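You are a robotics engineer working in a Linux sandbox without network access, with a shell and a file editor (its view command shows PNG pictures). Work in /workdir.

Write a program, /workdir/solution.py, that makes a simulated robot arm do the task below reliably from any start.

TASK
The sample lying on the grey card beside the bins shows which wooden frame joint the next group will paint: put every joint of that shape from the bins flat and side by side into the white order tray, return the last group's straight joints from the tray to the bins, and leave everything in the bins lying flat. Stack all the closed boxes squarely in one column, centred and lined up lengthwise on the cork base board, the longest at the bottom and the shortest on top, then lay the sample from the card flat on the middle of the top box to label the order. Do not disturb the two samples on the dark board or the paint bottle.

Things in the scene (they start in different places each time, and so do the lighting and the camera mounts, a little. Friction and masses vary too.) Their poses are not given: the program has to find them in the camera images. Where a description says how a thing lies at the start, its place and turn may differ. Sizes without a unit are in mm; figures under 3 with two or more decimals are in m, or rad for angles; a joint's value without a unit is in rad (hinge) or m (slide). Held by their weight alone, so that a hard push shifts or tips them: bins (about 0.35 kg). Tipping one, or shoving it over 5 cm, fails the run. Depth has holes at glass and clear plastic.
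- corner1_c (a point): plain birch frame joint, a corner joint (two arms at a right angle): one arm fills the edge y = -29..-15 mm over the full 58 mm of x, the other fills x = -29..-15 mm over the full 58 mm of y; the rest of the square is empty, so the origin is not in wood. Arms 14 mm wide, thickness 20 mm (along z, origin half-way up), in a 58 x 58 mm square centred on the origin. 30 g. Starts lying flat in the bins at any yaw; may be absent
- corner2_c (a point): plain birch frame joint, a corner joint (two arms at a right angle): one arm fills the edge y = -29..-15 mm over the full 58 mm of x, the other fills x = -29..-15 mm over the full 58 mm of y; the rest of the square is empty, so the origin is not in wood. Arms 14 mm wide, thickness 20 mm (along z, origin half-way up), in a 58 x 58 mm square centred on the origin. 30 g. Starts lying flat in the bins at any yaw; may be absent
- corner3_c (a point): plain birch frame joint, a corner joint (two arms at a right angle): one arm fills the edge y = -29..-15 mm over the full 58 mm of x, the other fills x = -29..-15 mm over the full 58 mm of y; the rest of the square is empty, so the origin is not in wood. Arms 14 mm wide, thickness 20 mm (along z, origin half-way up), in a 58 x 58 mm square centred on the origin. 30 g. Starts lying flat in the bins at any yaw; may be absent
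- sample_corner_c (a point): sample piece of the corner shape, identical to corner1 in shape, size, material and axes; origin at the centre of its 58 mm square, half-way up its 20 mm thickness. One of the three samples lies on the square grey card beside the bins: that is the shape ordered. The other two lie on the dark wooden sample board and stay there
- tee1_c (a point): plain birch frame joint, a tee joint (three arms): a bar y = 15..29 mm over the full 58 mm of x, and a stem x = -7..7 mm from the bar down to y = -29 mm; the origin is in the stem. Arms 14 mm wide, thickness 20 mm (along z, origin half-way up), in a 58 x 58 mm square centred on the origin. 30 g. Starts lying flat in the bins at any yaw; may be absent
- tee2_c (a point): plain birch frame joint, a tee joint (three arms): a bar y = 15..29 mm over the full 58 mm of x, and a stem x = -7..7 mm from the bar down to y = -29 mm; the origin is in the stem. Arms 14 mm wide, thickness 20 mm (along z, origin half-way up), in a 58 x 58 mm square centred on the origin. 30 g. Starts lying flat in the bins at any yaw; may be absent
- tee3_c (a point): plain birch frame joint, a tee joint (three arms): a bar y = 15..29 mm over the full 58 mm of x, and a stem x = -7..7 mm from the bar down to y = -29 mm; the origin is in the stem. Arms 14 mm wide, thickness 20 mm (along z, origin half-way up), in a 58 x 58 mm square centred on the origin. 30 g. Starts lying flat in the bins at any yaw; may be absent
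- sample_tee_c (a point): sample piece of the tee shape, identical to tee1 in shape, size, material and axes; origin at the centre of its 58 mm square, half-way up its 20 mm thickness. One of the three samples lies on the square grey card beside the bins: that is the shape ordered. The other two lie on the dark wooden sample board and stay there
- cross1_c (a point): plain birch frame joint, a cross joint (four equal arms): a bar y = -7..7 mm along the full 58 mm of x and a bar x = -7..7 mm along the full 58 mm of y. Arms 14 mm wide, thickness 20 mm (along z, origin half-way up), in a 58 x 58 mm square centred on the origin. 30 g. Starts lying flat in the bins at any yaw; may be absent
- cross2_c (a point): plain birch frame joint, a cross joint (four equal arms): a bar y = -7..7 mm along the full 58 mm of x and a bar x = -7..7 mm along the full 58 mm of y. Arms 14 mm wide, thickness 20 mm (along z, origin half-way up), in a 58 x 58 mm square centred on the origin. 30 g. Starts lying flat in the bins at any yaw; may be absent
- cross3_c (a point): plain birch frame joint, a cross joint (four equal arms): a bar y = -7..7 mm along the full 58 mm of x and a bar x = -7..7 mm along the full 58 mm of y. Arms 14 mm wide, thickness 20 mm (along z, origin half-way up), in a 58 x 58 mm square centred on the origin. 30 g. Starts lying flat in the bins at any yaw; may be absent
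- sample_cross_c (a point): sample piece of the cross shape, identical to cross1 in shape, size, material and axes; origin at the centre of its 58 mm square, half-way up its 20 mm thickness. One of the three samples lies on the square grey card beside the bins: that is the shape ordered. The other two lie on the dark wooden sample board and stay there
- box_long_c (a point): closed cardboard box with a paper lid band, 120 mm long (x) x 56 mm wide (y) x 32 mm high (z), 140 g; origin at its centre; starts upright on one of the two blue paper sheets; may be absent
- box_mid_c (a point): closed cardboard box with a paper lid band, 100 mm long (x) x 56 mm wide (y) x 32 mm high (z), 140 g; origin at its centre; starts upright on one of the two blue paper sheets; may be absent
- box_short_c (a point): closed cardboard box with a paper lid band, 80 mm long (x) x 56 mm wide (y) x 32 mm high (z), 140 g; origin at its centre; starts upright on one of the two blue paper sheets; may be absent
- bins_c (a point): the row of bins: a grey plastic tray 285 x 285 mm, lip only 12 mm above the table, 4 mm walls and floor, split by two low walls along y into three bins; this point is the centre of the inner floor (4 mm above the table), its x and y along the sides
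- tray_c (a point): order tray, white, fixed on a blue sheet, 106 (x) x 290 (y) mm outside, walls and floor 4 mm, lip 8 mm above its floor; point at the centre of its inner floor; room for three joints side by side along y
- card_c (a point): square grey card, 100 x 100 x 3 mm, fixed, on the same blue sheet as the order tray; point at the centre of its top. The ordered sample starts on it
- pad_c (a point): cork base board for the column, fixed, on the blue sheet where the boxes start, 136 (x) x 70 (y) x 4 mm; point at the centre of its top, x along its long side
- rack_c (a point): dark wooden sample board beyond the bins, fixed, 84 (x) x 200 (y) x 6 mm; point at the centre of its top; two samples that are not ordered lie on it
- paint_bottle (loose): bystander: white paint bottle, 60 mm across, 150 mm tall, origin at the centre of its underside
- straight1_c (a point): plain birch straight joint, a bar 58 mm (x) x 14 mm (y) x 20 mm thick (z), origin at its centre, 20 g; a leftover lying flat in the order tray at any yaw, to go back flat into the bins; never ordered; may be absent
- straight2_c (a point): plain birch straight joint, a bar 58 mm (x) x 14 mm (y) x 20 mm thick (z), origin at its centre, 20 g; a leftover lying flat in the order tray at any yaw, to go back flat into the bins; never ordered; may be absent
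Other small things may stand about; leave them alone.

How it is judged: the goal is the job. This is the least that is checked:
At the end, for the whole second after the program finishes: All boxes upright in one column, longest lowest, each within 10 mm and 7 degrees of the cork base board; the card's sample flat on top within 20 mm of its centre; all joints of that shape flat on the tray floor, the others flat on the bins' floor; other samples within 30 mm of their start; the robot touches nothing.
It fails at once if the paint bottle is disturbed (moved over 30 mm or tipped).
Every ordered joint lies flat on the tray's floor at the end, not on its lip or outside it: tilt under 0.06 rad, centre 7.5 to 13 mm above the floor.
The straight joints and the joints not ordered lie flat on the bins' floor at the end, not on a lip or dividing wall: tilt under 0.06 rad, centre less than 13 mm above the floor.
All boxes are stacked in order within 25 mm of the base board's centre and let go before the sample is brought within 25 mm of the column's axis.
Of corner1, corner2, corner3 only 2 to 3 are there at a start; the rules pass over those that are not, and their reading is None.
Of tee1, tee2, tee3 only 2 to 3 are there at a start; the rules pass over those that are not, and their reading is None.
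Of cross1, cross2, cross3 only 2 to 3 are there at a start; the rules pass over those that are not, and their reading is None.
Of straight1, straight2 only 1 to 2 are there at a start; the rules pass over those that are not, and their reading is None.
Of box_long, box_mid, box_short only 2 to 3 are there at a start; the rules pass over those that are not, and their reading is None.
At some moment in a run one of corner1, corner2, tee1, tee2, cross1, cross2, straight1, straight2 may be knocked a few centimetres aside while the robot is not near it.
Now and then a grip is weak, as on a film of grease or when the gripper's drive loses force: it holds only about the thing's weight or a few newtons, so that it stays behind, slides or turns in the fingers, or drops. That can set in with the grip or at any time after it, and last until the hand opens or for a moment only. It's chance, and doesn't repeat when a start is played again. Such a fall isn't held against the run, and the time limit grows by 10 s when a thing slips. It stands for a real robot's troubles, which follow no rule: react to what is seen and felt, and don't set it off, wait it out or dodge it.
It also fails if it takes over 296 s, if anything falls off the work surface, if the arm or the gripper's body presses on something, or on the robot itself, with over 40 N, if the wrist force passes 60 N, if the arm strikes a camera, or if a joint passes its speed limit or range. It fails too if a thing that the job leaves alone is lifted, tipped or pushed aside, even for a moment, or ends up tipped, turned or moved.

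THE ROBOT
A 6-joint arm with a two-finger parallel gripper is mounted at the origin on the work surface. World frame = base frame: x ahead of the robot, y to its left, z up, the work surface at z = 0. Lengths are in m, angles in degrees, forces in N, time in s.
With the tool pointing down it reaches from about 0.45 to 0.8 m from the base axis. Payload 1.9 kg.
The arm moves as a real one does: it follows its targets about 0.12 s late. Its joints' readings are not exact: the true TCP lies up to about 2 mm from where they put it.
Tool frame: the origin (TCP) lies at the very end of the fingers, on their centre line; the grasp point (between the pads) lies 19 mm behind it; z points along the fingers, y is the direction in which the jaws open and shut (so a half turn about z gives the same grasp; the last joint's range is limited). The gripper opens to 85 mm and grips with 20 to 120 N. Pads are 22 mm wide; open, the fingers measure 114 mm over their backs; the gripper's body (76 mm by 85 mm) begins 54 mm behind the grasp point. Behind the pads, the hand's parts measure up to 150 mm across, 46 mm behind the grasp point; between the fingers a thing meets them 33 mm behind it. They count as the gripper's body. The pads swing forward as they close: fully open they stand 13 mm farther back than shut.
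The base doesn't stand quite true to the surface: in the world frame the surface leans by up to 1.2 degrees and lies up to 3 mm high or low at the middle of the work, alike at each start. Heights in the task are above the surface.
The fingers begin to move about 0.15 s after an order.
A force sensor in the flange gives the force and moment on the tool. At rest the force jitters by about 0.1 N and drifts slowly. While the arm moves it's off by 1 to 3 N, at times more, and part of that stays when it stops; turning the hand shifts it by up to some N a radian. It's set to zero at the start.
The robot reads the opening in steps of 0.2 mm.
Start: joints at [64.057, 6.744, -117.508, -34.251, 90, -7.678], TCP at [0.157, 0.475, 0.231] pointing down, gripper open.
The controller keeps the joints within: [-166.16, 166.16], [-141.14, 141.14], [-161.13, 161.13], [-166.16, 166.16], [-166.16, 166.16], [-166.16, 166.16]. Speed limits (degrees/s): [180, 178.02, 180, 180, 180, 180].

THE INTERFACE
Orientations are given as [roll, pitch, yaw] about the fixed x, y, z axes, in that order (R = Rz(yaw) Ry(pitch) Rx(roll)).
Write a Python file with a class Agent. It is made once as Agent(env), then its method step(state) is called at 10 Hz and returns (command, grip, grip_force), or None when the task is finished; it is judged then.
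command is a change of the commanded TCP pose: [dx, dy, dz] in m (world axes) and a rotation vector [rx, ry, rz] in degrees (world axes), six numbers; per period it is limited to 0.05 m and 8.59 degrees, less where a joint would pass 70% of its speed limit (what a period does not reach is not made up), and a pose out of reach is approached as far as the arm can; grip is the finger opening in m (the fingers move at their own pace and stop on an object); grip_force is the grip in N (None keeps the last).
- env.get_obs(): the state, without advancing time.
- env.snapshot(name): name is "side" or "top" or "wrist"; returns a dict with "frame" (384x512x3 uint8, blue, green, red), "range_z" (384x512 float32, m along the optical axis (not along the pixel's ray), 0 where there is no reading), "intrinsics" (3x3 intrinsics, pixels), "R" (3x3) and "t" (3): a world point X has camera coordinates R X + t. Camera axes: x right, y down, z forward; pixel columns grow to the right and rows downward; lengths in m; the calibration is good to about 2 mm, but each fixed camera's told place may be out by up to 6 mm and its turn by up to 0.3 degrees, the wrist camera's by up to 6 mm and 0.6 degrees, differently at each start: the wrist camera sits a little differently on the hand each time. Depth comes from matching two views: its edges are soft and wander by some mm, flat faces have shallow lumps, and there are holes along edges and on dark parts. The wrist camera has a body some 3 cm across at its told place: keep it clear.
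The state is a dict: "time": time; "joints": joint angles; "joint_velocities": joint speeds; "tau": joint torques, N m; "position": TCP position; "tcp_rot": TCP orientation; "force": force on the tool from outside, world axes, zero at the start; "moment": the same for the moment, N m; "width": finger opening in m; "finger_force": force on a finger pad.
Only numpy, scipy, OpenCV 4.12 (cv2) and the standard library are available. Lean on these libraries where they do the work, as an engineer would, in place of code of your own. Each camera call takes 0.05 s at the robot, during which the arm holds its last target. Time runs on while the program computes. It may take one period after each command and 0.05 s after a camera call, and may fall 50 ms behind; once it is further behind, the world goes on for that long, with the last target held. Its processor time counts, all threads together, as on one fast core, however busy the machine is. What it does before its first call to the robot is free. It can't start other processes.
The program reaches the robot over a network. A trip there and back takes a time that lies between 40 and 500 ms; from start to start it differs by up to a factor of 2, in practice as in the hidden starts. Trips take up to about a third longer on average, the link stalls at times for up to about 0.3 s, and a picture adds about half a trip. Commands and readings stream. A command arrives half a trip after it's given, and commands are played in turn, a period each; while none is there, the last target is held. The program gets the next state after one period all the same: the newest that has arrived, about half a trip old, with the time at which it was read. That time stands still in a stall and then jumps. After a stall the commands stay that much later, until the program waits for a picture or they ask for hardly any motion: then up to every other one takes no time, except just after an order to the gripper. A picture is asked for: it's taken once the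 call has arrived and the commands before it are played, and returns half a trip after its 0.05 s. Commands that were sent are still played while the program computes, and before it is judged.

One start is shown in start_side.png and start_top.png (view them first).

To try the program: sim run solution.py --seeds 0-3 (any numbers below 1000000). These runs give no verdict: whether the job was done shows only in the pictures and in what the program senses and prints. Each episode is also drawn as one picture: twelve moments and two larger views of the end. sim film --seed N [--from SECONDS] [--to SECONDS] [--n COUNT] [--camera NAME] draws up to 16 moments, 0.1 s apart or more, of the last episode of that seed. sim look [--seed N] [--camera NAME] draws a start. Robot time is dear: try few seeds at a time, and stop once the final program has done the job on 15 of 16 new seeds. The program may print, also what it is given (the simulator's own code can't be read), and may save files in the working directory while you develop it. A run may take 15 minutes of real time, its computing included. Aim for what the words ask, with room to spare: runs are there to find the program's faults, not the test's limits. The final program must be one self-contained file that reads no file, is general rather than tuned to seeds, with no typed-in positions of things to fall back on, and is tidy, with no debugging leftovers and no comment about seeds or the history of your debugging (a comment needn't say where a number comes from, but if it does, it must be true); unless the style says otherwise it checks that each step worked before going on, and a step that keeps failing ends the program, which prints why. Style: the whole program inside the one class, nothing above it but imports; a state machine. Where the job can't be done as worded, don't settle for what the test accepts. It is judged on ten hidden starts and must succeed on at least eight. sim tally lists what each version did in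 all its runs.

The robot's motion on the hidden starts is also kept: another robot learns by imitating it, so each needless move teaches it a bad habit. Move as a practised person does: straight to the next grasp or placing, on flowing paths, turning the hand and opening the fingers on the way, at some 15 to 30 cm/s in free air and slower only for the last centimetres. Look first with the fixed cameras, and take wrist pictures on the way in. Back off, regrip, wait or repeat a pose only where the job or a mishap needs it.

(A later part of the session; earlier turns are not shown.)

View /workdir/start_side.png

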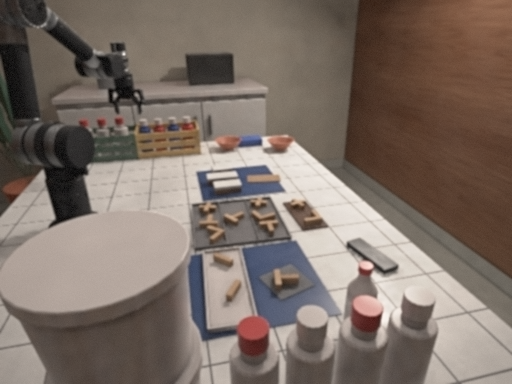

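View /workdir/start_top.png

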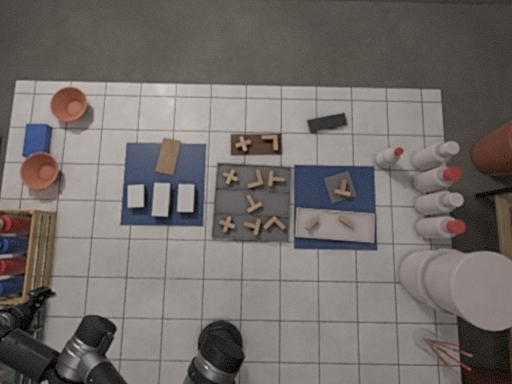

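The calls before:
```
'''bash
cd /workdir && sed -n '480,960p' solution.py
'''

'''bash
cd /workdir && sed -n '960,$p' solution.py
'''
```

```text
                for pitch in leans:
                    frame = self.planar(x, y, yaw, self.THICKNESS[part.kind] / 2 - depth) @ self.turn("y", pitch)
                    frame = frame @ self.planar(0, 0, 0, -self.setback(width))
                    for flip in (0, 180):
                        yield (cost + 2 * rank + abs(pitch - lean) / 15, frame @ self.planar(0, 0, flip),
                               width, depth, lean)

    def plan_grasp(self, part):
        """The best trade of room for the fingers, balance of the part and little turning of the hand."""
        points = self.obstacles(part, part.pose[:3, 3])
        yaw_now = self.end_pose()[3]
        options = []
        for cost, frame, width, depth, lean in self.grasp_options(part):
            pose = self.pose_of(part.pose @ frame)
            cost += abs(pose[3] - yaw_now) / 110 + abs(pose[3] - self.bearing(pose)) / 220
            options.append((cost, pose, frame, width, depth, lean))
        best = None
        for cost, pose, frame, width, depth, lean in sorted(options, key=lambda option: option[0]):
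            if best is not None and best.score > 6 - cost:
                break
            if np.linalg.norm(pose[4:]) > self.MAX_LEAN + 4 or not self.reachable(pose):
                continue
            hand = part.pose @ frame
            # A hand that is not square to the part can meet the part's own other arms.
            nearby = points if frame[2, 2] > 0.998 else np.vstack([points, self.rim_of(part)])
            for margin in (8, 6, 4):
                opening = width + 2 * margin
                if hand[2, 3] - self.fingertip_reach(hand, opening, width) < part.floor + 1.5:
                    continue
                room = min(margin, self.room(nearby, hand, self.hand_solids(opening, width)))
                score = min(room, 6) + 2 * min(room, 3) - 6 - cost
                if room >= self.least_room(pose) and (best is None or score > best.score):
                    best = SimpleNamespace(score=score, pose=pose, hold=np.linalg.inv(frame),
                                           width=width, opening=opening, depth=depth, lean=lean)
        return best

    @staticmethod
    def least_room(pose):
        return 1.5 + np.linalg.norm(pose[4:]) / 12

    def fingertip_reach(self, hand, opening, width):
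        """How far the lowest corner of the fingers lies below the TCP."""
        return np.abs(hand[2, :3]) @ (11, opening / 2 + 8, -self.setback(width))

    def plan_push(self, part):
        """Where to set the fingers beside the part, and the push that takes it to the freest side."""
        points, cloud = self.obstacles(part, part.pose[:3, 3]), self.rim_of(part)
        top = cloud[:, 2].max()
        if part.status == "standing":
            ways, height, length = part.ways, top - 12, 0.65 * (top - part.floor)
            aim = cloud[cloud[:, 2] > top - 10, :2].mean(axis=0)
        else:
            ways = [self.planar(0, 0, self.yaw_of(part.pose) + turn)[:2, 0] for turn in range(0, 360, 90)]
            height, length, aim = part.floor + 11, 50 if part.kind in self.BOXES else 18, cloud[:, :2].mean(axis=0)
        best = (np.inf, None, None)
        for way in ways:
            yaw = self.bearing(aim) + self.wrap(self.bearing(way) - 90 - self.bearing(aim), 180)
            near_face = np.percentile((cloud[:, :2] - aim) @ way, 2)
            start = np.array([*aim + (near_face - 20) * way, height, yaw, 0, 0])
            push = np.array([*way * (10 + length), 0, 0, 0, 0])
            room = min(self.room(points, self.matrix_of(start + share * push), self.hand_solids(0, 0))
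                       for share in (0, 0.5, 1))
            in_the_way = cKDTree(cloud[:, :2] + length * way).query(points[:, :2])[0] < 5
            crowding = (points[in_the_way, 2] - part.floor).clip(0).sum()
            if room > 3 and self.reachable(start) and crowding < best[0]:
                best = (crowding, start, push)
        return best[1:]

    def plan_place(self, part, hold, width):
        """Hand pose for setting the held part down; a spot once chosen is kept while it stays free."""
        below = self.beneath(part) if part.fixture is self.board else None
        ready = part.kind != "rolled" and not part.upturned and (below is None or self.done(below))
        if self.spot is not None and (ready or self.spot[0] is not self.board):
            pose, room = self.try_spot(part, self.spot, hold, width, self.obstacles(part))
            if room > 1:
                return pose
        for fixture in (part.fixture, None) if ready else (None,):
            self.spot = self.find_spot(part, fixture or self.find_yard(), hold, width, self.end_pose())
            if self.spot is not None:
                return self.try_spot(part, self.spot, hold, width, self.obstacles(part))[0]
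        return None

    def find_yard(self):
        """A bare patch of the work surface near the hand, for putting a part aside."""
        card = self.rim_points["board"] @ [[1, 0], [0, 2]] + self.sample.first_seen[:2]
        taken = np.vstack([self.obstacles()[:, :2], self.placed(self.board.pose, self.rim_points["board"], 0)[:, :2], card])
        spots = self.grid(81, 15).reshape(-1, 2) + self.work_area[:2]
        spots = spots[(self.distance([self.work_area], spots) < -110) & (np.abs(np.linalg.norm(spots, axis=1) - 590) < 140)]
        gaps = cKDTree(taken).query(spots, distance_upper_bound=100)[0].clip(max=100)
        spot = spots[np.argmax(gaps - np.linalg.norm(spots - self.pose[:2], axis=1) / 12)]
        return SimpleNamespace(kind="yard", pose=self.planar(*spot, self.bearing(spot), self.top_shift[2] + 6))

    def find_spot(self, part, fixture, hold, width, start):
        """The cheapest free spot (fixture, x, y, yaw) for the part, or None."""
        points = self.obstacles(part, fixture.pose[:3, 3], 300)
        here = self.local(fixture.pose, start[:3])
        yaw_now = start[3] - self.pose_of(np.linalg.inv(hold))[3] - self.yaw_of(fixture.pose)
        if fixture is self.bins:
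            spots = self.bin_spots(part, points, here, yaw_now, 200)
            tiers = [(spots[:30], 4), (spots, 2)]
        elif fixture is self.tray:
            tiers = [(self.tray_spots(part, here, (0,)), 4), (self.tray_spots(part, here, range(-24, 25, 8)), 2)]
        else:
            # A part that is still to be turned over is laid so that the hand can lean across the arm.
            yaws = (90, 270) if part.upturned else (0, 180) if part.kind in self.BOXES + ("rolled",) else range(0, 360, 90)
            tiers = [([(0, 0, yaw, 0) for yaw in yaws], 0)]
        for spots, needed in tiers:
            best, best_score = None, -np.inf
            for x, y, yaw, cost in spots:
                if 7 - cost <= best_score:
                    continue
                pose, room = self.try_spot(part, (fixture, x, y, yaw), hold, width, points)
                score = min(room, 7) - cost - abs(pose[3] - start[3]) / 45
                if room > max(needed, self.least_room(pose) - 2) and score > best_score:
                    best, best_score = (fixture, x, y, yaw), score
            if best is not None:
                return best
        return None

    def tray_spots(self, part, here, shifts):
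        """Squared-up spots in the tray's three slots, next to the joints already there."""
        taken = [self.local(self.tray.pose, p.pose[:3, 3])[1] for p in self.parts
                 if p is not part and p.fixture is self.tray and self.done(p)]
        spots = []
        for slot in (-self.SLOT_PITCH, 0, self.SLOT_PITCH):
            if taken and min(abs(slot - y) for y in taken) > 1.5 * self.SLOT_PITCH:
                continue
            cost = abs(slot - here[1]) / 100
            spots += [(0, slot + shift, yaw, cost + abs(shift) / 8) for shift in shifts for yaw in range(0, 360, 90)
                      if abs(slot + shift) < 115]
        return spots

    def bin_spots(self, part, points, here, yaw_now, count):
        """The roomiest near spots in the bins, ranked roughly; find_spot checks them exactly."""
        xs = (np.array([-93.5, 0, 93.5])[:, None] + [-14, -7, 0, 7, 14]).ravel()
        x, y, yaw = (a.ravel() for a in np.meshgrid(xs, np.arange(-119, 120, 7.), np.arange(0, 360, 30.)))
        if part.kind == "straight":
            probes = np.array([(-22, 0), (0, 0), (22, 0), (0, -17), (0, 17)])
        else:
            probes = np.array([(cx + s * (hx - 7), cy + s * (hy - 7))
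                               for cx, cy, hx, hy in self.OUTLINE[part.kind] for s in (-1, 0, 1)])
        spots = (x + 1j * y)[:, None] + np.exp(1j * np.radians(yaw))[:, None] * (probes @ [1, 1j])
        tree = cKDTree(self.local(self.bins.pose, points)[:, :2])
        grid = np.stack(np.meshgrid(*[np.arange(-170, 171, 4)] * 2), axis=-1)
        gaps = tree.query(grid, distance_upper_bound=23)[0].clip(max=23).astype(np.float32)
        gap = cv2.remap(gaps, ((spots.real + 170) / 4).astype(np.float32), ((spots.imag + 170) / 4).astype(np.float32),
                        cv2.INTER_LINEAR).min(axis=1)
        cost = (23 - gap) / 2 + np.hypot(x - here[0], y - here[1]) / 70
        ranked = np.argsort(cost + np.abs(self.wrap(yaw - yaw_now, 360)) / 45)
        ranked = ranked[gap[ranked] > 9][:count]
        return [(x[i], y[i], yaw[i], cost[i]) for i in ranked]

    def try_spot(self, part, spot, hold, width, points):
        """Hand pose that puts the part on the spot, and the room around the part and the hand there."""
        fixture, x, y, yaw = spot
        half = self.THICKNESS[part.kind] / 2
        target = fixture.pose @ self.planar(x, y, yaw)
        floor = self.support(part, fixture)
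        target[2, 3] = floor + half
        rolls = (-90, 90) if part.upturned and self.grip.lean else (0,)
        square = self.pose_of(max((target @ self.turn("y", roll) @ np.linalg.inv(hold) for roll in rolls),
                                  key=lambda hand: hand[2, 2]))
        lean = np.linalg.norm(square[4:])
        for limit in (self.MAX_LEAN, 18):
            # What the hand cannot lean, the part tips down by itself when it is let go.
            pose = np.r_[square[:4], square[4:] * min(1, limit / max(lean, 1e-6))]
            hand = self.matrix_of(pose)
            pose[:2] += target[:2, 3] - (hand @ hold)[:2, 3]
            fingertips = self.fingertip_reach(hand, self.release_opening(width), width) + 1
            pose[2] = floor + max(self.hang(part, hold, pose), fingertips) + self.RELEASE_GAP
            if lean - limit < 25 + 30 * (limit == self.MAX_LEAN) and self.reachable(pose):
                break
        else:
            return pose, -np.inf
        near = points[(np.linalg.norm(points[:, :2] - target[:2, 3], axis=1) < 140) & (points[:, 2] > floor + 3)]
        return pose, min(self.room(near, target, [(self.OUTLINE[part.kind], -half)]),
                         self.room(near, self.matrix_of(pose), self.hand_solids(self.release_opening(width), width)))

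    def hang(self, part, hold, pose):
        """How far the held part reaches below the TCP with the hand turned as in this pose."""
        return pose[2] - self.corners(part.kind, self.matrix_of(pose) @ hold)[:, 2].min()

    # ------------------------------------------------------------------ motion

    def command(self):
        """The change from the pose last sent to the present one, in the robot's terms."""
        old, new = (self.to_world @ self.matrix_of(pose) for pose in (self.sent, self.pose))
        self.sent = self.pose.copy()
        turn = Rotation.from_matrix(new[:3, :3] @ old[:3, :3].T).as_rotvec(degrees=True)
        return [*(new[:3, 3] - old[:3, 3]) / 1000, *turn], self.opening / 1000, self.GRIP_FORCE

    def follow(self, periods=None, watch=None):
        """Play the queued motion, or so many periods of it.  Returns True if the watch cut it short."""
        for _ in range(len(self.queue) if periods is None else periods):
            if watch is not None and watch():
                return True
            if len(self.queue):
                self.pose, self.queue = self.pose + self.queue[0], self.queue[1:]
            yield
        return False

    def end_pose(self):
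        return self.pose + self.queue.sum(axis=0)

    @staticmethod
    def vertical(height):
        return np.array([0, 0, height, 0, 0, 0])

    def profile(self, change, speed, ramp=0.15):
        """Share of a smooth stroke that falls into each period."""
        turning = np.hypot(change[3] / self.TURN_SPEED, np.linalg.norm(change[4:]) / self.LEAN_SPEED)
        length = max(np.linalg.norm(change[:3]), turning * speed, 0.1)
        ramp = max(min(speed / self.ACCELERATION, np.sqrt(length / self.ACCELERATION)), ramp)
        duration = max(length / speed, ramp) + ramp
        count = int(np.ceil(duration / self.PERIOD - 1e-6))
        times = (np.arange(count) + 0.5) * duration / count
        rates = np.sin(np.pi / 2 * np.clip(np.minimum(times, duration - times) / ramp, 0, 1)) ** 2
        return rates / rates.sum()

    def blend(self, steps, start=0):
        """Add per-period changes to the queue, so that they overlap with what is planned.  Returns their end."""
        start = max(start, 0)
        end = start + len(steps)
        self.queue = np.pad(self.queue, ((0, max(0, end - len(self.queue))), (0, 0)))
        self.queue[start:end] += steps
        return end

    def stroke(self, change, speed, start=0, ramp=0.15):
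        return self.blend(np.outer(self.profile(change, speed, ramp), change), start)

    def along_fingers(self, pose, length):
        return np.r_[self.matrix_of(pose)[:3, 2] * length, 0, 0, 0]

    def rise(self, height):
        """Start backing out along the fingers."""
        self.stroke(self.along_fingers(self.pose, max(height, 0)), self.CLIMB_SPEED)

    def skyline(self, path):
        """Height of the highest thing near each point of the path."""
        points = self.obstacles()[::4]
        near = np.abs(path[:, :1] + 1j * path[:, 1:2] - (points[:, 0] + 1j * points[:, 1])) < 72
        return np.where(near, points[:, 2], self.top_shift[2]).max(axis=1)

    def swing(self, goal, height, hang):
        """Queue an arc that ends at this height above the goal, clear of everything on the way.

        Returns the periods after which the hand is clear at the start and has arrived."""
        start = self.end_pose()
        across = goal - start
        across[2] = 0
        shares = self.profile(across, self.SPEED)
        progress = np.cumsum(shares)
        skyline = self.skyline(start[:2] + np.outer(progress, across[:2])) + hang
        first = max(start[2], min(height, start[2] + 55))
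        lead = np.abs(np.subtract.outer(*[np.arange(len(shares))] * 2))
        needed = (skyline + self.TRAVEL_GAP - 14 * np.maximum(lead - 2, 0)).max(axis=1)
        levels = np.maximum(first + (height - first) * progress, needed)
        levels = np.convolve(np.pad(levels, 2, "edge"), np.array([1, 2, 3, 2, 1]) / 9, "valid")

        self.stroke(self.vertical(levels[0] - start[2]), self.CLIMB_SPEED)
        heights = self.pose[2] + np.cumsum(self.queue[:, 2])
        clear = max(skyline[0] + 2, self.pose[2] + 10 * (self.job.status == "held"))
        lift = int(np.argmax(heights >= min(clear, levels[0] - 1)))
        steps = np.outer(shares, across)
        steps[:, 2] = np.diff(levels, prepend=levels[0])
        return lift + 1, self.blend(steps, lift)

    def descend(self, goal, entry, start):
        """Queue the way down to the goal; the last stretch, from goal + entry, is taken slowly."""
        end = self.stroke(goal + entry - self.end_pose(), self.CLIMB_SPEED, start)
        self.stroke(-entry, self.TOUCH_SPEED, end - 3, ramp=0.3)

    def steer(self, change):
        """Blend a correction into the descent, if it is small enough to be made in time."""
        if np.linalg.norm(change[:2]) > 15 or abs(change[2]) > 12 or np.linalg.norm(change[3:]) > 12:
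            return False
        self.stroke(change, self.CLIMB_SPEED)
        return True

    def brake(self):
        """Replace the planned motion by a short run-out that goes no lower."""
        rate = self.queue[0].copy() if len(self.queue) else np.zeros(6)
        rate[2] = max(rate[2], 0)
        self.queue = np.outer([0.6, 0.25], rate)

    def recoil(self, rise=25):
        """Take the load off an unexpected contact at once."""
        self.pose = self.pose.copy()
        self.pose[2] = self.sensed_hand()[2, 3] + 1
        self.queue = np.zeros((0, 6))
        yield
        if rise:
            self.rise(rise)

    def contact_watch(self):
        rest = self.reading["force"][2]
        return lambda: self.reading["force"][2] - rest > self.CONTACT_FORCE

    def dropped(self):
        return self.width() < self.grip.width - 7 or self.reading["finger_force"] < 0.05

    def width(self):
        return self.reading["width"] * 1000

    def sensed_hand(self):
        hand = np.eye(4)
        hand[:3, :3] = Rotation.from_euler("xyz", self.reading["tcp_rot"], degrees=True).as_matrix() * [1, -1, -1]
        hand[:3, 3] = np.asarray(self.reading["position"]) * 1000
        return np.linalg.inv(self.to_world) @ hand

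    # ------------------------------------------------------------------ cameras

    def look(self, camera):
        shot = self.env.snapshot(camera)
        self.reading = self.env.get_obs()
        return self.make_view(camera, shot)

    def camera_pose(self, shot):
        pose = np.eye(4)
        pose[:3, :3], pose[:3, 3] = shot["R"].T, -1000 * shot["R"].T @ shot["t"]
        return np.linalg.inv(self.to_world) @ pose

    def make_view(self, camera, shot):
        """A picture as points in the work frame (NaN without depth), with their warmth and brightness."""
        pose, hand = self.camera_pose(shot), None
        if camera == "wrist":
            hand = pose @ np.linalg.inv(self.mount)
            pose[:3, 3] -= hand[:3, :3] @ self.mount_error
        else:
            pose[:3, 3] += self.top_shift
        if camera not in self.rays:
            rows, columns = np.indices(shot["range_z"].shape)
            pixels = np.dstack([columns, rows, np.ones_like(rows)])
            self.rays[camera] = (1000 * pixels @ np.linalg.inv(shot["intrinsics"]).T).astype(np.float32)
        depth = np.where(shot["range_z"] > 0, shot["range_z"], np.float32("nan"))
        points = cv2.transform(self.rays[camera] * depth[..., None], pose[:3])
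        colour = shot["frame"].astype(np.float32)
        balance = np.array([[-1, 0, 1], [1, 1, 1]]) / self.white.get(camera, 255)
        excess, total = cv2.split(cv2.transform(colour, balance))
        return SimpleNamespace(close=camera == "wrist", pose=pose, hand=hand, lens=shot["intrinsics"], points=points,
                               warmth=excess / (total + 0.1), brightness=total / 3)

    def calibrate(self, top, wrist):
        """Level the work frame on the table; find the wrist camera's true place from the finger pads."""
        self.to_world, self.top_shift, self.mount_error = np.eye(4), np.zeros(3), np.zeros(3)
        points = self.make_view("top", top).points[::3, ::3]
        colours = top["frame"][::3, ::3]
        table = self.in_reach(points) & (np.abs(points[..., 2]) < 30)
        table &= colours[..., 2] > np.percentile(colours[table][:, 2], 35)
        self.white["top"] = np.median(colours[table], axis=0)
        plane = self.fit_plane(points[table], np.eye(4), 4.5)
        self.to_world[:3, :3] = plane[:3, :3]
        self.to_world[:3, 3] = plane[:3, 2] * (plane[:3, 2] @ plane[:3, 3])

        hand = self.sensed_hand()
        self.mount = np.linalg.inv(hand) @ self.camera_pose(wrist)
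        points = self.make_view("wrist", wrist).points
        table = np.abs(points[..., 2]) < 20
        self.white["wrist"] = np.median(wrist["frame"][table], axis=0)
        x, y, z = self.local(hand, points[points[..., 2] > hand[2, 3]]).T
        pads = (np.abs(z - 33) < 9) & (np.abs(np.abs(y) - 45) < 15)
        error_x = self.peak(x[pads]) - 11
        error_y = (self.peak(y[pads & (y > 0)]) + self.peak(y[pads & (y < 0)])) / 2
        pad_end = self.setback(self.width()) + 37
        ends = (np.abs(np.abs(y - error_y) - self.width() / 2 - 3.5) < 2.5) & (np.abs(x - error_x - 4.5) < 4.5)
        error_z = self.peak(z[ends & (np.abs(z - pad_end) < 10)]) - pad_end
        self.mount_error = np.array([error_x, error_y, error_z])
        self.top_shift[2] = np.median(points[table][:, 2]) - error_z
        self.first_shift = self.top_shift.copy()

    @staticmethod
    def peak(values):
        """The value that most of the values crowd around."""
        centre = values[np.argmax((np.abs(values[:, None] - values[::5]) < 1).sum(axis=1))]
        for _ in range(3):
            centre = values[np.abs(values - centre) < 1].mean()
        return centre

    @staticmethod
    def in_reach(points):
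        radius = np.hypot(points[..., 0], points[..., 1])
        return (points[..., 0] > 0) & (radius > 330) & (radius < 880)

    def in_work_area(self, points):
        return self.in_reach(points) & (self.distance([self.work_area], points) < 0)

    def pixels(self, view, points):
        rays = self.local(view.pose, points) @ view.lens.T
        return rays[..., :2] / rays[..., 2:]

    def sample_plane(self, view, frame, half, cell):
        """What the camera sees towards each cell of a square grid in the frame's xy plane."""
        count = int(np.ceil(half / cell))
        to_grid = np.array([[cell, 0, -count * cell], [0, cell, -count * cell], [0, 0, 0], [0, 0, 1]])
        to_pixels = view.lens @ (np.linalg.inv(view.pose) @ frame @ to_grid)[:3]

        def warp(image):
            return cv2.warpPerspective(image, to_pixels, (2 * count + 1,) * 2, borderValue=(np.nan,) * 3,
                                       flags=cv2.INTER_LINEAR | cv2.WARP_INVERSE_MAP)
        return warp(view.points), warp(view.warmth), warp(view.brightness)

    # ------------------------------------------------------------------ first look

    def take_stock(self, view):
        """Build the model of the scene.  Returns what is wrong with it, or None."""
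        self.parts, self.clutter = [], np.zeros((0, 3))
        ground, cell, centre = self.top_shift[2], 4, np.array([600, 0])
        points, warmth, brightness = self.sample_plane(view, self.planar(*centre, 0, ground + 8), 680, cell)
        grid = self.grid(len(points), cell) + centre
        strip = np.abs(grid[0, :, 0] - centre[0]) < 320
        points, warmth, brightness, grid = points[:, strip], warmth[:, strip], brightness[:, strip], grid[:, strip]
        known = np.isfinite(points[..., 2]).astype(np.float32)
        height = cv2.blur(np.nan_to_num(points[..., 2] - ground), (3, 3)) / (cv2.blur(known, (3, 3)) + 1e-6)
        wood, blue = warmth > self.WOOD, warmth < -0.025
        low = self.in_reach(grid) & ((height < 17) | (wood & (height < 35)))

        def locate(kind, evidence, level):
            evidence = np.where(low, np.nan_to_num(evidence, nan=-1), -1).astype(np.float32)
            half, radius = self.SYMMETRY.get(kind, 180) // 2, np.hypot(*self.OUTLINE[kind][0][2:])
            coarse, trials = cv2.resize(evidence, None, fx=0.5, fy=0.5, interpolation=cv2.INTER_AREA), []
            for yaw in range(-half, half, 6):
                scores = fftconvolve(coarse + 1, self.template(kind, yaw, 2 * cell, radius), mode="same")
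                _, score, _, (column, row) = cv2.minMaxLoc(scores)
                trials.append((score, (*grid[2 * row, 2 * column] + cell / 2, yaw)))
            x, y, yaw = self.align(kind, grid, evidence, max(trials)[1], cell)
            inside = self.distance(self.OUTLINE[kind], self.unplace(grid, x, y, yaw)) < 0
            fixture = SimpleNamespace(kind=kind, pose=self.planar(x, y, yaw, ground + level), range=None,
                                      first_seen=np.array([x, y, ground + level]))
            return fixture, inside, evidence[inside].mean()

        raised = np.clip((height - 2.5) / 2.5, -1, 1)
        grey = np.where(wood, 0.5, np.clip((0.82 - brightness) / 0.1, -1, 1))
        self.bins, in_bins, bins_fit = locate("bins", np.where(blue, -1, (2 * grey + raised) / 3), 4)
        self.tray, _, tray_fit = locate("tray", np.where(blue | in_bins, -1, raised), 6)
        beside_blue = cv2.dilate(blue.astype(np.uint8), np.ones((31, 31), np.uint8)) > 0
        cork = np.clip(np.minimum((warmth - self.WOOD) / 0.04, (brightness - 0.4) / 0.1), -1, 1)
        self.board, _, board_fit = locate("board", np.where(beside_blue & (height < 15), cork, -1), 6)
        if min(bins_fit, tray_fit, board_fit) < 0.3:
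            return "cannot make out the bins, the tray and the base board"

        def on_sheet(pose):
            ring = np.abs(np.linalg.norm(grid - pose[:2, 3], axis=-1) - 75) < 15
            return blue[ring].mean() > 0.15

        # Parts start in the bins or on the blue sheets.
        sheets = (view.warmth < -0.025) & (view.points[..., 2] < ground + 10)
        region = cv2.dilate(cv2.erode(sheets.astype(np.uint8), None), np.ones((41, 41), np.uint8)) > 0
        region |= np.linalg.norm(view.points[..., :2] - self.bins.pose[:2, 3], axis=-1) < 200
        region &= self.in_reach(view.points) & (view.points[..., 2] < ground + 45)
        for kinds in (self.BOXES, self.JOINTS):
            for found in self.detect(view, kinds, region):
                if kinds is self.BOXES:
                    fixture = self.board if on_sheet(found.pose) else None
                elif self.within(self.bins, found.pose) or self.within(self.tray, found.pose):
                    fixture = self.bins
                else:
                    fixture = self.board if found.kind != "straight" and on_sheet(found.pose) else None
                if fixture is not None:
                    part = SimpleNamespace(kind=found.kind, pose=found.pose, floor=found.floor, fixture=fixture,
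                                           status="flat", range=None, first_seen=found.pose[:3, 3].copy(),
                                           upturned=False, seen_in=view, tries=0)
                    self.parts.append(part)
        self.boxes = [p for kind in self.BOXES for p in self.parts if p.kind == kind]
        samples = [p for p in self.parts if p.fixture is self.board and p.kind in self.JOINTS]
        counts = {kind: sum(p.kind == kind and p.fixture is self.bins for p in self.parts) for kind in self.JOINTS}
        if len(samples) != 1:
            return "cannot make out the sample on the card"
        if len(self.boxes) < 2 or len({p.kind for p in self.boxes}) < len(self.boxes):
            return "cannot make out the boxes"
        if not 1 <= counts.pop("straight") <= 2 or not all(2 <= count <= 3 for count in counts.values()):
            return "cannot make out the joints"
        self.sample = samples[0]
        for part in self.parts:
            if part.kind == self.sample.kind and part is not self.sample:
                part.fixture = self.tray

        extent = np.vstack([self.obstacles()[:, :2], self.placed(self.board.pose, self.rim_points["board"], 0)[:, :2]])
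        low, high = extent.min(axis=0) - 120, extent.max(axis=0) + 120
        self.work_area = (*(low + high) / 2, *(high - low) / 2)

        # Whatever else stands up from the table, the robot apart, is to be left alone.
```

```text
        # Whatever else stands up from the table, the robot apart, is to be left alone.
        standing = view.points[self.in_reach(view.points) & (view.points[..., 2] > ground + 19)]
        arm = np.linspace(0, 1, 12)[:, None] * self.pose[:2]
        spare = cKDTree(arm).query(standing[:, :2])[0] > 150
        spare &= cKDTree(self.obstacles()[:, :2]).query(standing[:, :2])[0] > 15
        self.clutter = standing[spare].astype(float)
        for fixture in (self.bins, self.tray):
            inside = self.distance(self.OUTLINE[fixture.kind], self.local(fixture.pose, self.clutter)[:, :2])
            if (inside < -8).sum() > 12:
                return f"something in the {fixture.kind} is not recognised"
            self.clutter = self.clutter[inside > 8]
        by_board = np.linalg.norm(self.clutter[:, :2] - self.board.pose[:2, 3], axis=1) < 250
        if (by_board & (np.abs(self.clutter[:, 2] - ground - 34) < 5)).sum() > 200:
            return "something beside the base board is not recognised"
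        return None

    # ------------------------------------------------------------------ keeping the model up to date

    def observe(self, view, skip=None):
        """Update every part in sight, look for those that have moved, and refine the fixtures."""
        for part in self.parts:
            if part is not skip and part.status in ("flat", "tilted", "unsure") and self.in_sight(view, part):
                self.track(view, part)
        if view.close:
            self.align_top_camera()
            for fixture, refine in ((self.bins, self.refine_walls), (self.tray, self.refine_walls),
                                    (self.board, self.refine_board)):
                change = refine(view, fixture) if self.is_nearer(view, fixture) else None
                if change is not None:
                    fixture.pose = fixture.pose @ change
                    fixture.range = max(self.range_to(view, fixture), 30)
        for family in (self.BOXES, self.JOINTS + ("rolled",)):
            lost = [p for p in self.parts if p.status == "lost" and p.kind in family]
            if lost:
                self.recover(view, lost)

    def in_sight(self, view, part):
        if part.kind in self.BOXES and self.lying_on(part) is not None:
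            return False
        (u, v), (rows, columns) = self.pixels(view, part.pose[:3, 3]), view.warmth.shape
        ray = view.pose[:3, 3] - part.pose[:3, 3]
        steep = part is self.job or np.linalg.norm(ray[:2]) < 1.1 * ray[2]
        return steep and 20 < u < columns - 20 and 20 < v < rows - 20

    def variants(self, view, part):
        if part.kind in ("straight", "rolled"):
            return ("straight", "rolled") if view.close else ("straight",)
        return (part.kind,)

    def track(self, view, part):
        """Find the part again near its known pose; it is lost if that place is in plain view and it is not there."""
        frame = part.pose @ self.planar(0, 0, 0, self.THICKNESS[part.kind] / 2)
        found = self.fit(view, self.variants(view, part), frame, 12, range(-10, 11, 5), self.known(part), part.kind)
        if found.seen < (0.85 if not view.close else 0.3 if part is self.job else 0.65):
            return
        if not found.good:
            part.status = "lost"
            return
        moved = found.pose[:3, 3] - part.pose[:3, 3]
        turned = abs(self.wrap(self.yaw_of(found.pose) - self.yaw_of(part.pose), 180))
        if view.close:
            if part.range is None and np.linalg.norm(moved[:2]) < 15:
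                self.top_errors.append((found.pose[:2, 3], found.pose[:3, 3] - part.first_seen))
            changed = np.linalg.norm(moved) > 5 or turned > 4 or not found.level or part.status != "flat"
            if changed or part is self.job or self.is_nearer(view, part):
                self.adopt(view, part, found)
        elif np.linalg.norm(moved[:2]) > 9 or turned > 12:
            self.report(f"the {self.label(part)} has moved")
            self.adopt(view, part, found)

    def is_nearer(self, view, thing):
        """Whether the hand is about as near to the thing as when that was last measured: errors grow with range."""
        return thing.range is None or self.range_to(view, thing) < thing.range + 25

    def range_to(self, view, thing):
        gap = self.distance(self.OUTLINE[thing.kind], self.local(thing.pose, view.hand[:3, 3])[:2])
        return max(float(gap), 0)

    def adopt(self, view, part, found):
        part.kind, part.pose, part.floor, part.seen_in = found.kind, found.pose, found.floor, view
        part.upturned = found.upturned
        part.range = self.range_to(view, part) if view.close else np.inf
        part.status = "flat" if found.level else "tilted"
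        if not view.close:
            # From above, a part can be trusted to lie flat only if there is nothing near for it to rest on.
            solid = [(self.OUTLINE[part.kind], -self.THICKNESS[part.kind] / 2)]
            free = self.room(self.obstacles(part, part.pose[:3, 3]), part.pose, solid) > 4
            if not free or part.kind == "straight" or part.fixture is self.board:
                part.status = "unsure"

    def recover(self, view, lost):
        """Match lost parts with things in the picture that the model does not explain."""
        kinds = {kind for part in lost for kind in self.variants(view, part)}
        for found in self.detect(view, tuple(sorted(kinds)), self.in_work_area(view.points)):
            fitting = [p for p in lost if p.status == "lost" and found.kind in self.variants(view, p)]
            if fitting:
                part = min(fitting, key=lambda p: np.linalg.norm(p.pose[:2, 3] - found.pose[:2, 3]))
                shift = np.linalg.norm(part.pose[:2, 3] - found.pose[:2, 3])
                self.adopt(view, part, found)
                self.report(f"found the {self.label(part)} {shift:.0f} mm from its last place ({part.status})")
        for part in lost:
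            if part.status == "lost":
                self.trace_lost(view, part)

    def trace_lost(self, view, part):
        """Take the nearest thing of no flat outline for a lost part; seen from close by, it may stand on edge."""
        boxed = part.kind in self.BOXES
        nearby = np.linalg.norm(view.points[..., :2] - part.pose[:2, 3], axis=-1) < 200
        blobs = self.blobs(view, boxed, nearby & self.in_work_area(view.points))
        blobs = [blob for blob in blobs if len(blob) > (100 if boxed else 30)]
        if not blobs:
            return
        cloud = min(blobs, key=lambda b: np.linalg.norm(b[:, :2].mean(axis=0) - part.pose[:2, 3]))
        centre, part.floor = cloud.mean(axis=0), self.top_shift[2] + 4
        part.pose = self.planar(*centre[:2], 0, centre[2])
        top = np.percentile(cloud[:, 2], 98)
        if not view.close or view.hand[2, 2] < 0.99 or view.hand[2, 3] < top + 20:
            return
        ahead, aside, _ = self.local(view.hand, centre)
        outline = cloud[cloud[:, 2] > top - 6] if boxed else cloud
        _, size, angle = cv2.minAreaRect(outline[:, :2].astype(np.float32))
        way = self.planar(0, 0, angle)[:2, int(np.argmin(size))]
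        thickness = self.THICKNESS[part.kind]
        if 15 < ahead < 100 and abs(aside) < 50 and min(size) < thickness + 14 and top > part.floor + thickness + 12:
            part.status, part.cloud, part.ways, part.seen_in = "standing", cloud, [way, -way], view
            if boxed:
                # A box comes to lie upright when it is pushed on its lid.
                columns, rows = self.pixels(view, outline).round().astype(int).T
                part.ways = [way * np.sign(np.cov(outline[:, :2] @ way, view.warmth[rows, columns])[0, 1])]
            self.report(f"the {self.label(part)} stands on edge")

    def align_top_camera(self):
        """Shift all that only the top camera has seen by that camera's error, as the wrist camera finds it nearby."""
        if not self.top_errors:
            return
        places, errors = (np.array(column) for column in zip(*self.top_errors))
        change = self.first_shift + np.median(errors, axis=0) - self.top_shift
        self.top_shift += change
        self.clutter += change
        for thing in self.parts + [self.bins, self.tray, self.board]:
            if thing.range is None:
                weights = (np.linalg.norm(places - thing.first_seen[:2], axis=1) + 100) ** -4.0
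                thing.pose[:3, 3] = thing.first_seen + np.average(errors, axis=0, weights=weights)
        for part in self.parts:
            if part.range is None:
                part.floor = part.pose[2, 3] - self.THICKNESS[part.kind] / 2

    def refine_walls(self, view, fixture):
        """Correction that fits the bins or the tray to the floor and the wall tops in a wrist picture."""
        wood = cv2.dilate((view.warmth[::3, ::3] > self.WOOD).astype(np.uint8), np.ones((5, 5), np.uint8))
        points = self.local(fixture.pose, view.points[::3, ::3][wood == 0])
        points = points[np.abs(points[:, 2] - 3) < 13]
        points = points[self.distance(self.OUTLINE[fixture.kind], points[:, :2]) < 10]
        to_wall = self.distance(self.WALLS[fixture.kind], points[:, :2])
        floor = points[to_wall > 12]
        if len(floor) < 80:
            return None
        remoteness = np.linalg.norm(floor[:, :2] - self.local(fixture.pose, view.hand[:3, 3])[:2], axis=1)
        level = np.median(floor[np.argsort(remoteness)[:400], 2])
        tops = points[(to_wall < 9) & (np.abs(points[:, 2] - level - 7.5) < 3), :2]
        if len(tops) < 40:
            return self.planar(0, 0, 0, level)
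        lines = [(x, y, half_x - 2, half_y - 2) for x, y, half_x, half_y in self.WALLS[fixture.kind]]

        def misfit(change):
            return np.r_[np.sqrt(np.hypot(self.distance(lines, self.unplace(tops, *change)), 2) - 1.9), change * [0.2, 0.2, 0.5]]
        change = leastsq(misfit, np.zeros(3), ftol=3e-3, full_output=True)[0]
        return self.planar(*change, level)

    def refine_board(self, view, board):
        """Correction that fits the base board to the edges of the cork in a wrist picture."""
        points, warmth, _ = self.sample_plane(view, board.pose, 84, 2)
        height = points[..., 2] - board.pose[2, 3]
        cork = np.where(np.abs(height + 1) < 9, np.clip((warmth - self.WOOD) / 0.05, -1, 1), 0)
        grid = self.grid(len(cork), 2)
        depth = self.distance(self.OUTLINE["board"], grid)
        if (cork[np.abs(depth) < 8] != 0).mean() < 0.25:
            return None
        x, y, yaw = self.align("board", grid, cork, self.align("board", grid, cork, (0, 0, 0), 4), 2)
        bare = (cork > 0.5) & (depth < -4)
        return self.planar(x, y, yaw, np.median(height[bare]) if bare.sum() > 100 else 0)

    def refine_yard(self, view, yard):
        points = self.local(yard.pose, view.points[::3, ::3])
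        bare = (np.linalg.norm(points[..., :2], axis=-1) < 70) & (np.abs(points[..., 2] + 4) < 9)
        if bare.sum() > 100:
            yard.pose[2, 3] += np.percentile(points[bare, 2], 85)

    def check_hold(self, view):
        """Measure how the part sits in the fingers.  Returns False if it is not there."""
        part, old = self.job, self.hold
        frame = view.hand @ old @ self.planar(0, 0, 0, self.THICKNESS[part.kind] / 2)
        found = self.fit(view, (part.kind,), frame, 12, (0,), [], part.kind)
        hold = np.linalg.inv(view.hand) @ found.face if found.good and found.seen > 0.3 else self.fit_turned(view, part)
        if hold is None:
            return False
        # Between the pads a part can only slide, and turn about the line that joins them.
        pitch = Rotation.from_matrix(hold[:3, :3] @ old[:3, :3].T).as_rotvec(degrees=True)[1]
        slide = (hold[:3, 3] - old[:3, 3]) * [1, 0, 1]
        if abs(pitch) > 3 or np.linalg.norm(slide) > 2:
            self.report(f"the {self.label(part)} has slid {np.linalg.norm(slide):.0f} mm "
                        f"and turned {pitch:.0f} degrees in the fingers")
            self.hold = self.turn("y", pitch * (abs(pitch) > 2)) @ old
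            self.hold[:3, 3] = old[:3, 3] + slide
        return True

    def fit_turned(self, view, part):
        """Hold of a part that has swung far round in the fingers, from all of it that shows; None if none does."""
        shows = (view.brightness > 0.3) if part.kind in self.BOXES else (view.warmth > self.WOOD)
        points = view.points[::3, ::3][shows[::3, ::3] & (view.points[::3, ::3, 2] > self.top_shift[2] + 17)]
        points = self.local(view.hand, points[~self.explained(points, self.known(), 4)])
        corners = self.corners(part.kind, self.hold)
        points = points[(points[:, 1] > corners[:, 1].min() + 2) & (points[:, 1] < corners[:, 1].max() - 2)
                        & (np.hypot(points[:, 0], points[:, 2]) < np.abs(corners[:, 0]).max() + 25) & (points[:, 2] < 45)]
        if len(points) < 40:
            return None
        points = points[::len(points) // 120 + 1]
        to_camera = self.mount[:3, 3] - points
        in_front = points + 4 * to_camera / np.linalg.norm(to_camera, axis=1, keepdims=True)
        pivot = self.planar(0, 0, 0, self.setback(self.grip.width) + self.grip.depth / 2)

        def hold_at(pitch, x, z):
            return self.planar(x, 0, 0, z) @ pivot @ self.turn("y", pitch) @ np.linalg.inv(pivot) @ self.hold

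        def misfit(change):
            local = self.local(hold_at(*change), np.array([points, in_front]))
            depth = np.maximum(self.distance(self.OUTLINE[part.kind], local), np.abs(local[..., 2]) - self.THICKNESS[part.kind] / 2)
            return (np.abs(depth[0]).clip(max=6) + (-depth[1]).clip(0, 6)).mean() + 0.03 * np.hypot(*change[1:])

        starts = sorted(((pitch, 0, z) for pitch in range(-100, 101, 10) for z in (0, -8)), key=misfit)[:3]
        best = min((minimize(misfit, start, method="Nelder-Mead", options={
            "initial_simplex": start + np.eye(4, 3) * (8, 4, 4), "xatol": 0.5, "fatol": 0.02}) for start in starts),
            key=lambda result: result.fun)
        return hold_at(*best.x) if best.fun < 2.5 else None

    # ------------------------------------------------------------------ shape fitting

    def known(self, without=None):
        return [p for p in self.parts if p is not without and p.status not in ("held", "lost")]

    def explained(self, points, things, margin):
        """Which of the points belong to any of these things."""
        mask = np.zeros(len(points), bool)
        if len(points):
            low, high = points[:, :2].min(axis=0) - 45, points[:, :2].max(axis=0) + 45
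            for thing in things:
                if (low < thing.pose[:2, 3]).all() and (thing.pose[:2, 3] < high).all():
                    mask |= self.belongs(points, thing, margin)
        return mask

    def belongs(self, points, thing, margin):
        if getattr(thing, "status", None) == "standing":
            return cKDTree(thing.cloud).query(points)[0] < margin + 3
        local = self.local(thing.pose, points)
        within = self.distance(self.OUTLINE[thing.kind], local[:, :2]) < margin
        return within & (local[:, 2] < self.THICKNESS[thing.kind] / 2 + 2 * margin - 2)

    def blobs(self, view, boxed, region):
        """Point sets of raised things, white or wooden, that are neither in the model nor clutter."""
        stride, margin = (4, 4) if view.close else (1, 8)
        points, warmth, brightness, region = (image[::stride, ::stride]
                                              for image in (view.points, view.warmth, view.brightness, region))
        height = points[..., 2] - self.top_shift[2]
        if boxed and view.close:
            mask = (height > 18) & (brightness > 0.2)
        elif boxed:
            mask = (height > 26) & (np.abs(warmth) < self.WOOD) & (brightness > 0.4)
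        else:
            mask = (height > (12 if view.close else 15)) & (warmth > (self.WOOD if view.close else 0.025))
        mask &= region & (self.local(view.hand, points)[..., 2] < -4 if view.close else height < 135)
        mask[mask] = ~self.explained(points[mask], self.known(), margin)
        if len(self.clutter) and mask.any():
            mask[mask] = np.isinf(cKDTree(self.clutter[:, :2]).query(points[mask][:, :2], distance_upper_bound=10)[0])
        count, labels, stats, _ = cv2.connectedComponentsWithStats(mask.astype(np.uint8))
        return [points[labels == i].astype(float) for i in range(1, count) if stats[i, cv2.CC_STAT_AREA] >= 20]

    def detect(self, view, kinds, region):
        """All new things of these kinds, joints or boxes.  Those that touch are peeled off from one end."""
        boxed = kinds[0] in self.BOXES
        size, least = (130, 120) if boxed else (80, 20)
        results = []
        for points in self.blobs(view, boxed, region):
            while len(points) >= least:
                spread = np.linalg.norm(points[:, :2] - points[:, :2].mean(axis=0), axis=1)
                near = np.linalg.norm(points[:, :2] - points[np.argmax(spread), :2], axis=1) < size
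                for frame in self.faces(view, points[near]):
                    found = self.fit(view, kinds, frame, 28, range(0, 360, 10), self.known() + results)
                    own = self.belongs(points, found, 4 if view.close else 8)
                    if found.good and found.seen > 0.55 and own.sum() >= least / 2:
                        results.append(found)
                        near = own
                        break
                points = points[~near]
        return results

    def faces(self, view, points):
        """Frames on the largest upward faces among the points; the top camera is too coarse to show a slope."""
        frame = self.planar(*points[:, :2].mean(axis=0), 0, np.percentile(points[:, 2], 70))
        if not view.close:
            yield frame
            return
        for _ in range(3):
            face = self.fit_plane(points, frame, 1.2)
            on_face = np.abs(self.local(face, points)[:, 2]) < 2
            if on_face.sum() < 12:
                return
            face[:3, 3] = points[on_face].mean(axis=0)
            yield face
            points = points[~on_face]
            if len(points) < 20:
                return

    def fit(self, view, kinds, frame, reach, yaws, others, expected=None):
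        """Fit the best of these outlines to the face that lies near the frame's xy plane."""
        boxed = kinds[0] in self.BOXES
        half = reach + (68 if boxed else 42)
        points, warmth, brightness = self.sample_plane(view, frame, half, 2)
        grid = self.grid(len(points), 2)
        if expected is not None:
            local = self.local(frame, points)
            face = (self.distance(self.OUTLINE[expected], local) < 5) & (np.abs(local[..., 2]) < 10)
            face &= (warmth > self.WOOD) | boxed
            if view.close and face.sum() > 25:
                frame = self.fit_plane(points[face], frame, 1)
                points, warmth, _ = self.sample_plane(view, frame, half, 2)
            elif face.sum() > 100:
                frame = frame @ self.planar(0, 0, 0, np.percentile(local[face, 2], 65))

        # Evidence per cell: +1 the face is there, -1 the camera sees past it, 0 hidden or unknown.
        height = self.local(frame, points)[..., 2]
        if view.close:
            evidence = np.clip((height + 3) / 2, -1, 1)
        else:
            evidence = np.clip((height + (14 if boxed else 8)) / 5, -1, 1)
            light, dark = brightness[(evidence > 0.5) & (warmth > 0.02)], brightness[evidence < -0.5]
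            if not boxed and min(len(light), len(dark)) > 50 and np.median(light) > 1.2 * np.median(dark):
                light, dark = np.median(light), np.median(dark)
                tone = np.minimum((2 * brightness - light - dark) / (0.6 * (light - dark)), (warmth - 0.02) / 0.02)
                evidence = (evidence + np.clip(tone, -1, 1)) / 2
        hidden = (height > (5 if view.close else 16)).astype(np.uint8)
        hidden = cv2.dilate(hidden, np.ones((3, 3) if view.close else (7, 7), np.uint8))
        known = np.isfinite(height) & (hidden == 0)
        there = known & (evidence > 0)
        known[there] = ~self.explained(points[there], others, 2)
        evidence = np.where(known, evidence, 0).astype(np.float32)

        trials = [(kind, yaw) for kind in kinds for yaw in yaws if yaw < self.SYMMETRY.get(kind, 180)]
        templates = np.array([self.templates[trial] for trial in trials])
        windows = np.lib.stride_tricks.sliding_window_view(evidence, templates.shape[1:])[::2, ::2]
        shifts = self.grid(len(windows), 4)
        scores = np.tensordot(windows, templates, ((2, 3), (1, 2))) - 0.15 * np.abs(shifts).sum(axis=2, keepdims=True)
        row, column, best = np.unravel_index(np.argmax(scores), scores.shape)
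        kind, yaw = trials[best]
        x, y, yaw = self.align(kind, grid, evidence, (*shifts[row, column], yaw), 2 if view.close else 3)

        depth = self.distance(self.OUTLINE[kind], self.unplace(grid, x, y, yaw))
        core, fringe = depth < -2, (depth > 3) & (depth < 7)
        seen = known[core].mean()
        filled = (evidence[core] > 0).sum() / max(known[core].sum(), 1)
        spilled = (evidence[fringe] > 0).sum() / max(known[fringe].sum(), 1)
        thickness = self.THICKNESS[kind]
        face = frame @ self.planar(x, y, yaw, -thickness / 2)
        around = self.distance(self.OUTLINE[kind], self.local(face, points)[..., :2])
        around = (around > (3 if view.close else 8)) & (around < 20)
        ground = points[around & (points[..., 2] < face[2, 3] + thickness / 2 - 9), 2]
        floor = np.median(ground) if len(ground) > 20 else face[2, 3] - thickness / 2
        level = np.ptp(self.corners(kind, face)[::2, 2]) < 0.1 * self.OUTLINE[kind][0][2]
        pose = self.planar(*face[:2, 3], self.yaw_of(face), face[2, 3]) if level else face
        if not view.close and pose[2, 3] < floor + thickness:
            pose[2, 3] = floor + thickness / 2
        good = seen > 0.15 and filled > (0.85 if view.close else 0.75) and spilled < (0.15 if view.close else 0.3)
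        upturned = boxed and (warmth[core & there] > self.WOOD).sum() > 0.6 * (core & there).sum()
        return SimpleNamespace(kind=kind, pose=pose, face=face, floor=floor, level=level, upturned=upturned,
                               seen=seen, good=good)

    def fit_plane(self, points, frame, tolerance):
        """The frame, tipped and lifted onto the best supported plane that faces roughly the same way."""
        local = self.local(frame, points[::max(1, len(points) // 1500)])
        a, b, c = local[self.random.integers(len(local), size=(3, 60))]
        normals = np.cross(b - a, c - a)
        normals /= np.linalg.norm(normals, axis=1, keepdims=True) + 1e-9
        normals[np.abs(normals[:, 2]) < 0.5] = (0, 0, 1)
        close = np.abs(local @ normals.T - (normals * a).sum(axis=1)) < tolerance
        inliers = close[:, np.argmax(close.sum(axis=0))]
        design = np.c_[local[:, :2], np.ones(len(local))]
        for _ in range(3):
            plane = np.linalg.lstsq(design[inliers], local[inliers, 2], rcond=None)[0]
            inliers = np.abs(design @ plane - local[:, 2]) < tolerance
        tip = self.planar(0, 0, 0, plane[2])
        tip[:3, :3] = Rotation.from_rotvec(self.lean_of(np.array([-plane[0], -plane[1], 1])), degrees=True).as_matrix()
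        return frame @ tip

    def align(self, kind, grid, evidence, start, softness):
        """Refine (x, y, yaw) of an outline on a grid of evidence; what is not seen stays as it was."""
        rects, start = self.OUTLINE[kind], np.array(start, float)
        band = (np.abs(self.distance(rects, self.unplace(grid, *start))) < 3 * softness) & (evidence != 0)
        cells, values = grid[band], evidence[band]

        def misfit(change):
            inside = -np.tanh(self.distance(rects, self.unplace(cells, *(start + change))) / softness)
            return np.r_[inside - values, 0.3 * change]
        return start + leastsq(misfit, np.zeros(3), ftol=3e-3, full_output=True)[0]

    def template(self, kind, yaw, cell, radius):
        grid = self.grid(2 * int(radius / cell) + 1, cell)
        depth = self.distance(self.OUTLINE[kind], self.unplace(grid, 0, 0, yaw))
        return np.clip(0.5 - depth / cell, 0, 1).astype(np.float32)

    # ------------------------------------------------------------------ geometry

    @staticmethod
    def distance(rects, points):
        """Signed distance of 2-D points from a union of rectangles."""
        result = np.inf
        for x, y, half_x, half_y in rects:
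            dx, dy = np.abs(points[..., 0] - x) - half_x, np.abs(points[..., 1] - y) - half_y
            outside = np.sqrt(np.maximum(dx, 0) ** 2 + np.maximum(dy, 0) ** 2)
            result = np.minimum(result, outside + np.minimum(np.maximum(dx, dy), 0))
        return result

    @staticmethod
    def trace(rects):
        """Points close together along the rectangles' edges and sparser inside them."""
        points = []
        for x, y, half_x, half_y in rects:
            xs, ys = (np.linspace(-half, half, int(half * 0.7) + 1) for half in (half_x, half_y))
            points += [(x + u, y + v) for i, u in enumerate(xs) for j, v in enumerate(ys)
                       if abs(u) == half_x or abs(v) == half_y or i % 3 == j % 3 == 0]
        return np.array(points)

    @staticmethod
    def grid(count, cell):
        axis = (np.arange(count) - count // 2) * float(cell)
        return np.stack(np.meshgrid(axis, axis), axis=-1)

    @staticmethod
    def unplace(points, x, y, yaw):
        cos, sin = np.cos(np.radians(yaw)), np.sin(np.radians(yaw))
        return (points - (x, y)) @ np.array([[cos, -sin], [sin, cos]])

    @staticmethod
    def local(frame, points):
        return (points - frame[:3, 3]) @ frame[:3, :3]

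    @staticmethod
    def placed(frame, points, height):
        return points @ frame[:3, :2].T + height * frame[:3, 2] + frame[:3, 3]

    def rim_of(self, part):
        if part.status == "standing":
            return part.cloud
        return self.placed(part.pose, self.rim_points[part.kind], self.THICKNESS[part.kind] / 2)

    def corners(self, kind, frame):
        """Corner points of a part, upper and lower ones in turn."""
        half = self.THICKNESS[kind] / 2
        points = [(x + u, y + v, w) for x, y, half_x, half_y in self.OUTLINE[kind]
                  for u in (-half_x, half_x) for v in (-half_y, half_y) for w in (half, -half)]
        return np.array(points) @ frame[:3, :3].T + frame[:3, 3]

    def top_of(self, part):
        return self.corners(part.kind, part.pose)[:, 2].max()

    @staticmethod
    def planar(x, y, yaw, z=0.0):
        cos, sin = np.cos(np.radians(yaw)), np.sin(np.radians(yaw))
        return np.array([[cos, -sin, 0, x], [sin, cos, 0, y], [0, 0, 1, z], [0, 0, 0, 1]])

    @staticmethod
    def turn(axis, angle):
        frame = np.eye(4)
        frame[:3, :3] = Rotation.from_euler(axis, angle, degrees=True).as_matrix()
        return frame

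    @staticmethod
    def wrap(angle, period):
        return (angle + period / 2) % period - period / 2

    @staticmethod
    def bearing(point):
        return np.degrees(np.arctan2(point[1], point[0]))

    def yaw_of(self, frame):
        return self.bearing(frame[:2, 0])

    @staticmethod
    def lean_of(axis):
        """Rotation vector of the least turn that takes the vertical onto the axis."""
        slant = np.hypot(axis[0], axis[1])
        return np.array([-axis[1], axis[0], 0]) * np.degrees(np.arctan2(slant, axis[2])) / max(slant, 1e-12)

    def matrix_of(self, pose):
        frame = self.planar(*pose[:2], pose[3], pose[2])
        frame[:3, :3] = cv2.Rodrigues(np.radians([pose[4], pose[5], 0.0]))[0] @ frame[:3, :3]
        return frame

    def pose_of(self, frame):
        """The hand pose of a frame, its yaw counted from the arm's own direction."""
        lean = self.lean_of(frame[:3, 2])
        yaw = self.yaw_of(cv2.Rodrigues(np.radians(-lean))[0] @ frame[:3, :3])
        bearing = self.bearing(frame[:2, 3])
        return np.array([*frame[:3, 3], bearing + self.wrap(yaw - bearing, 360), *lean[:2]])
```

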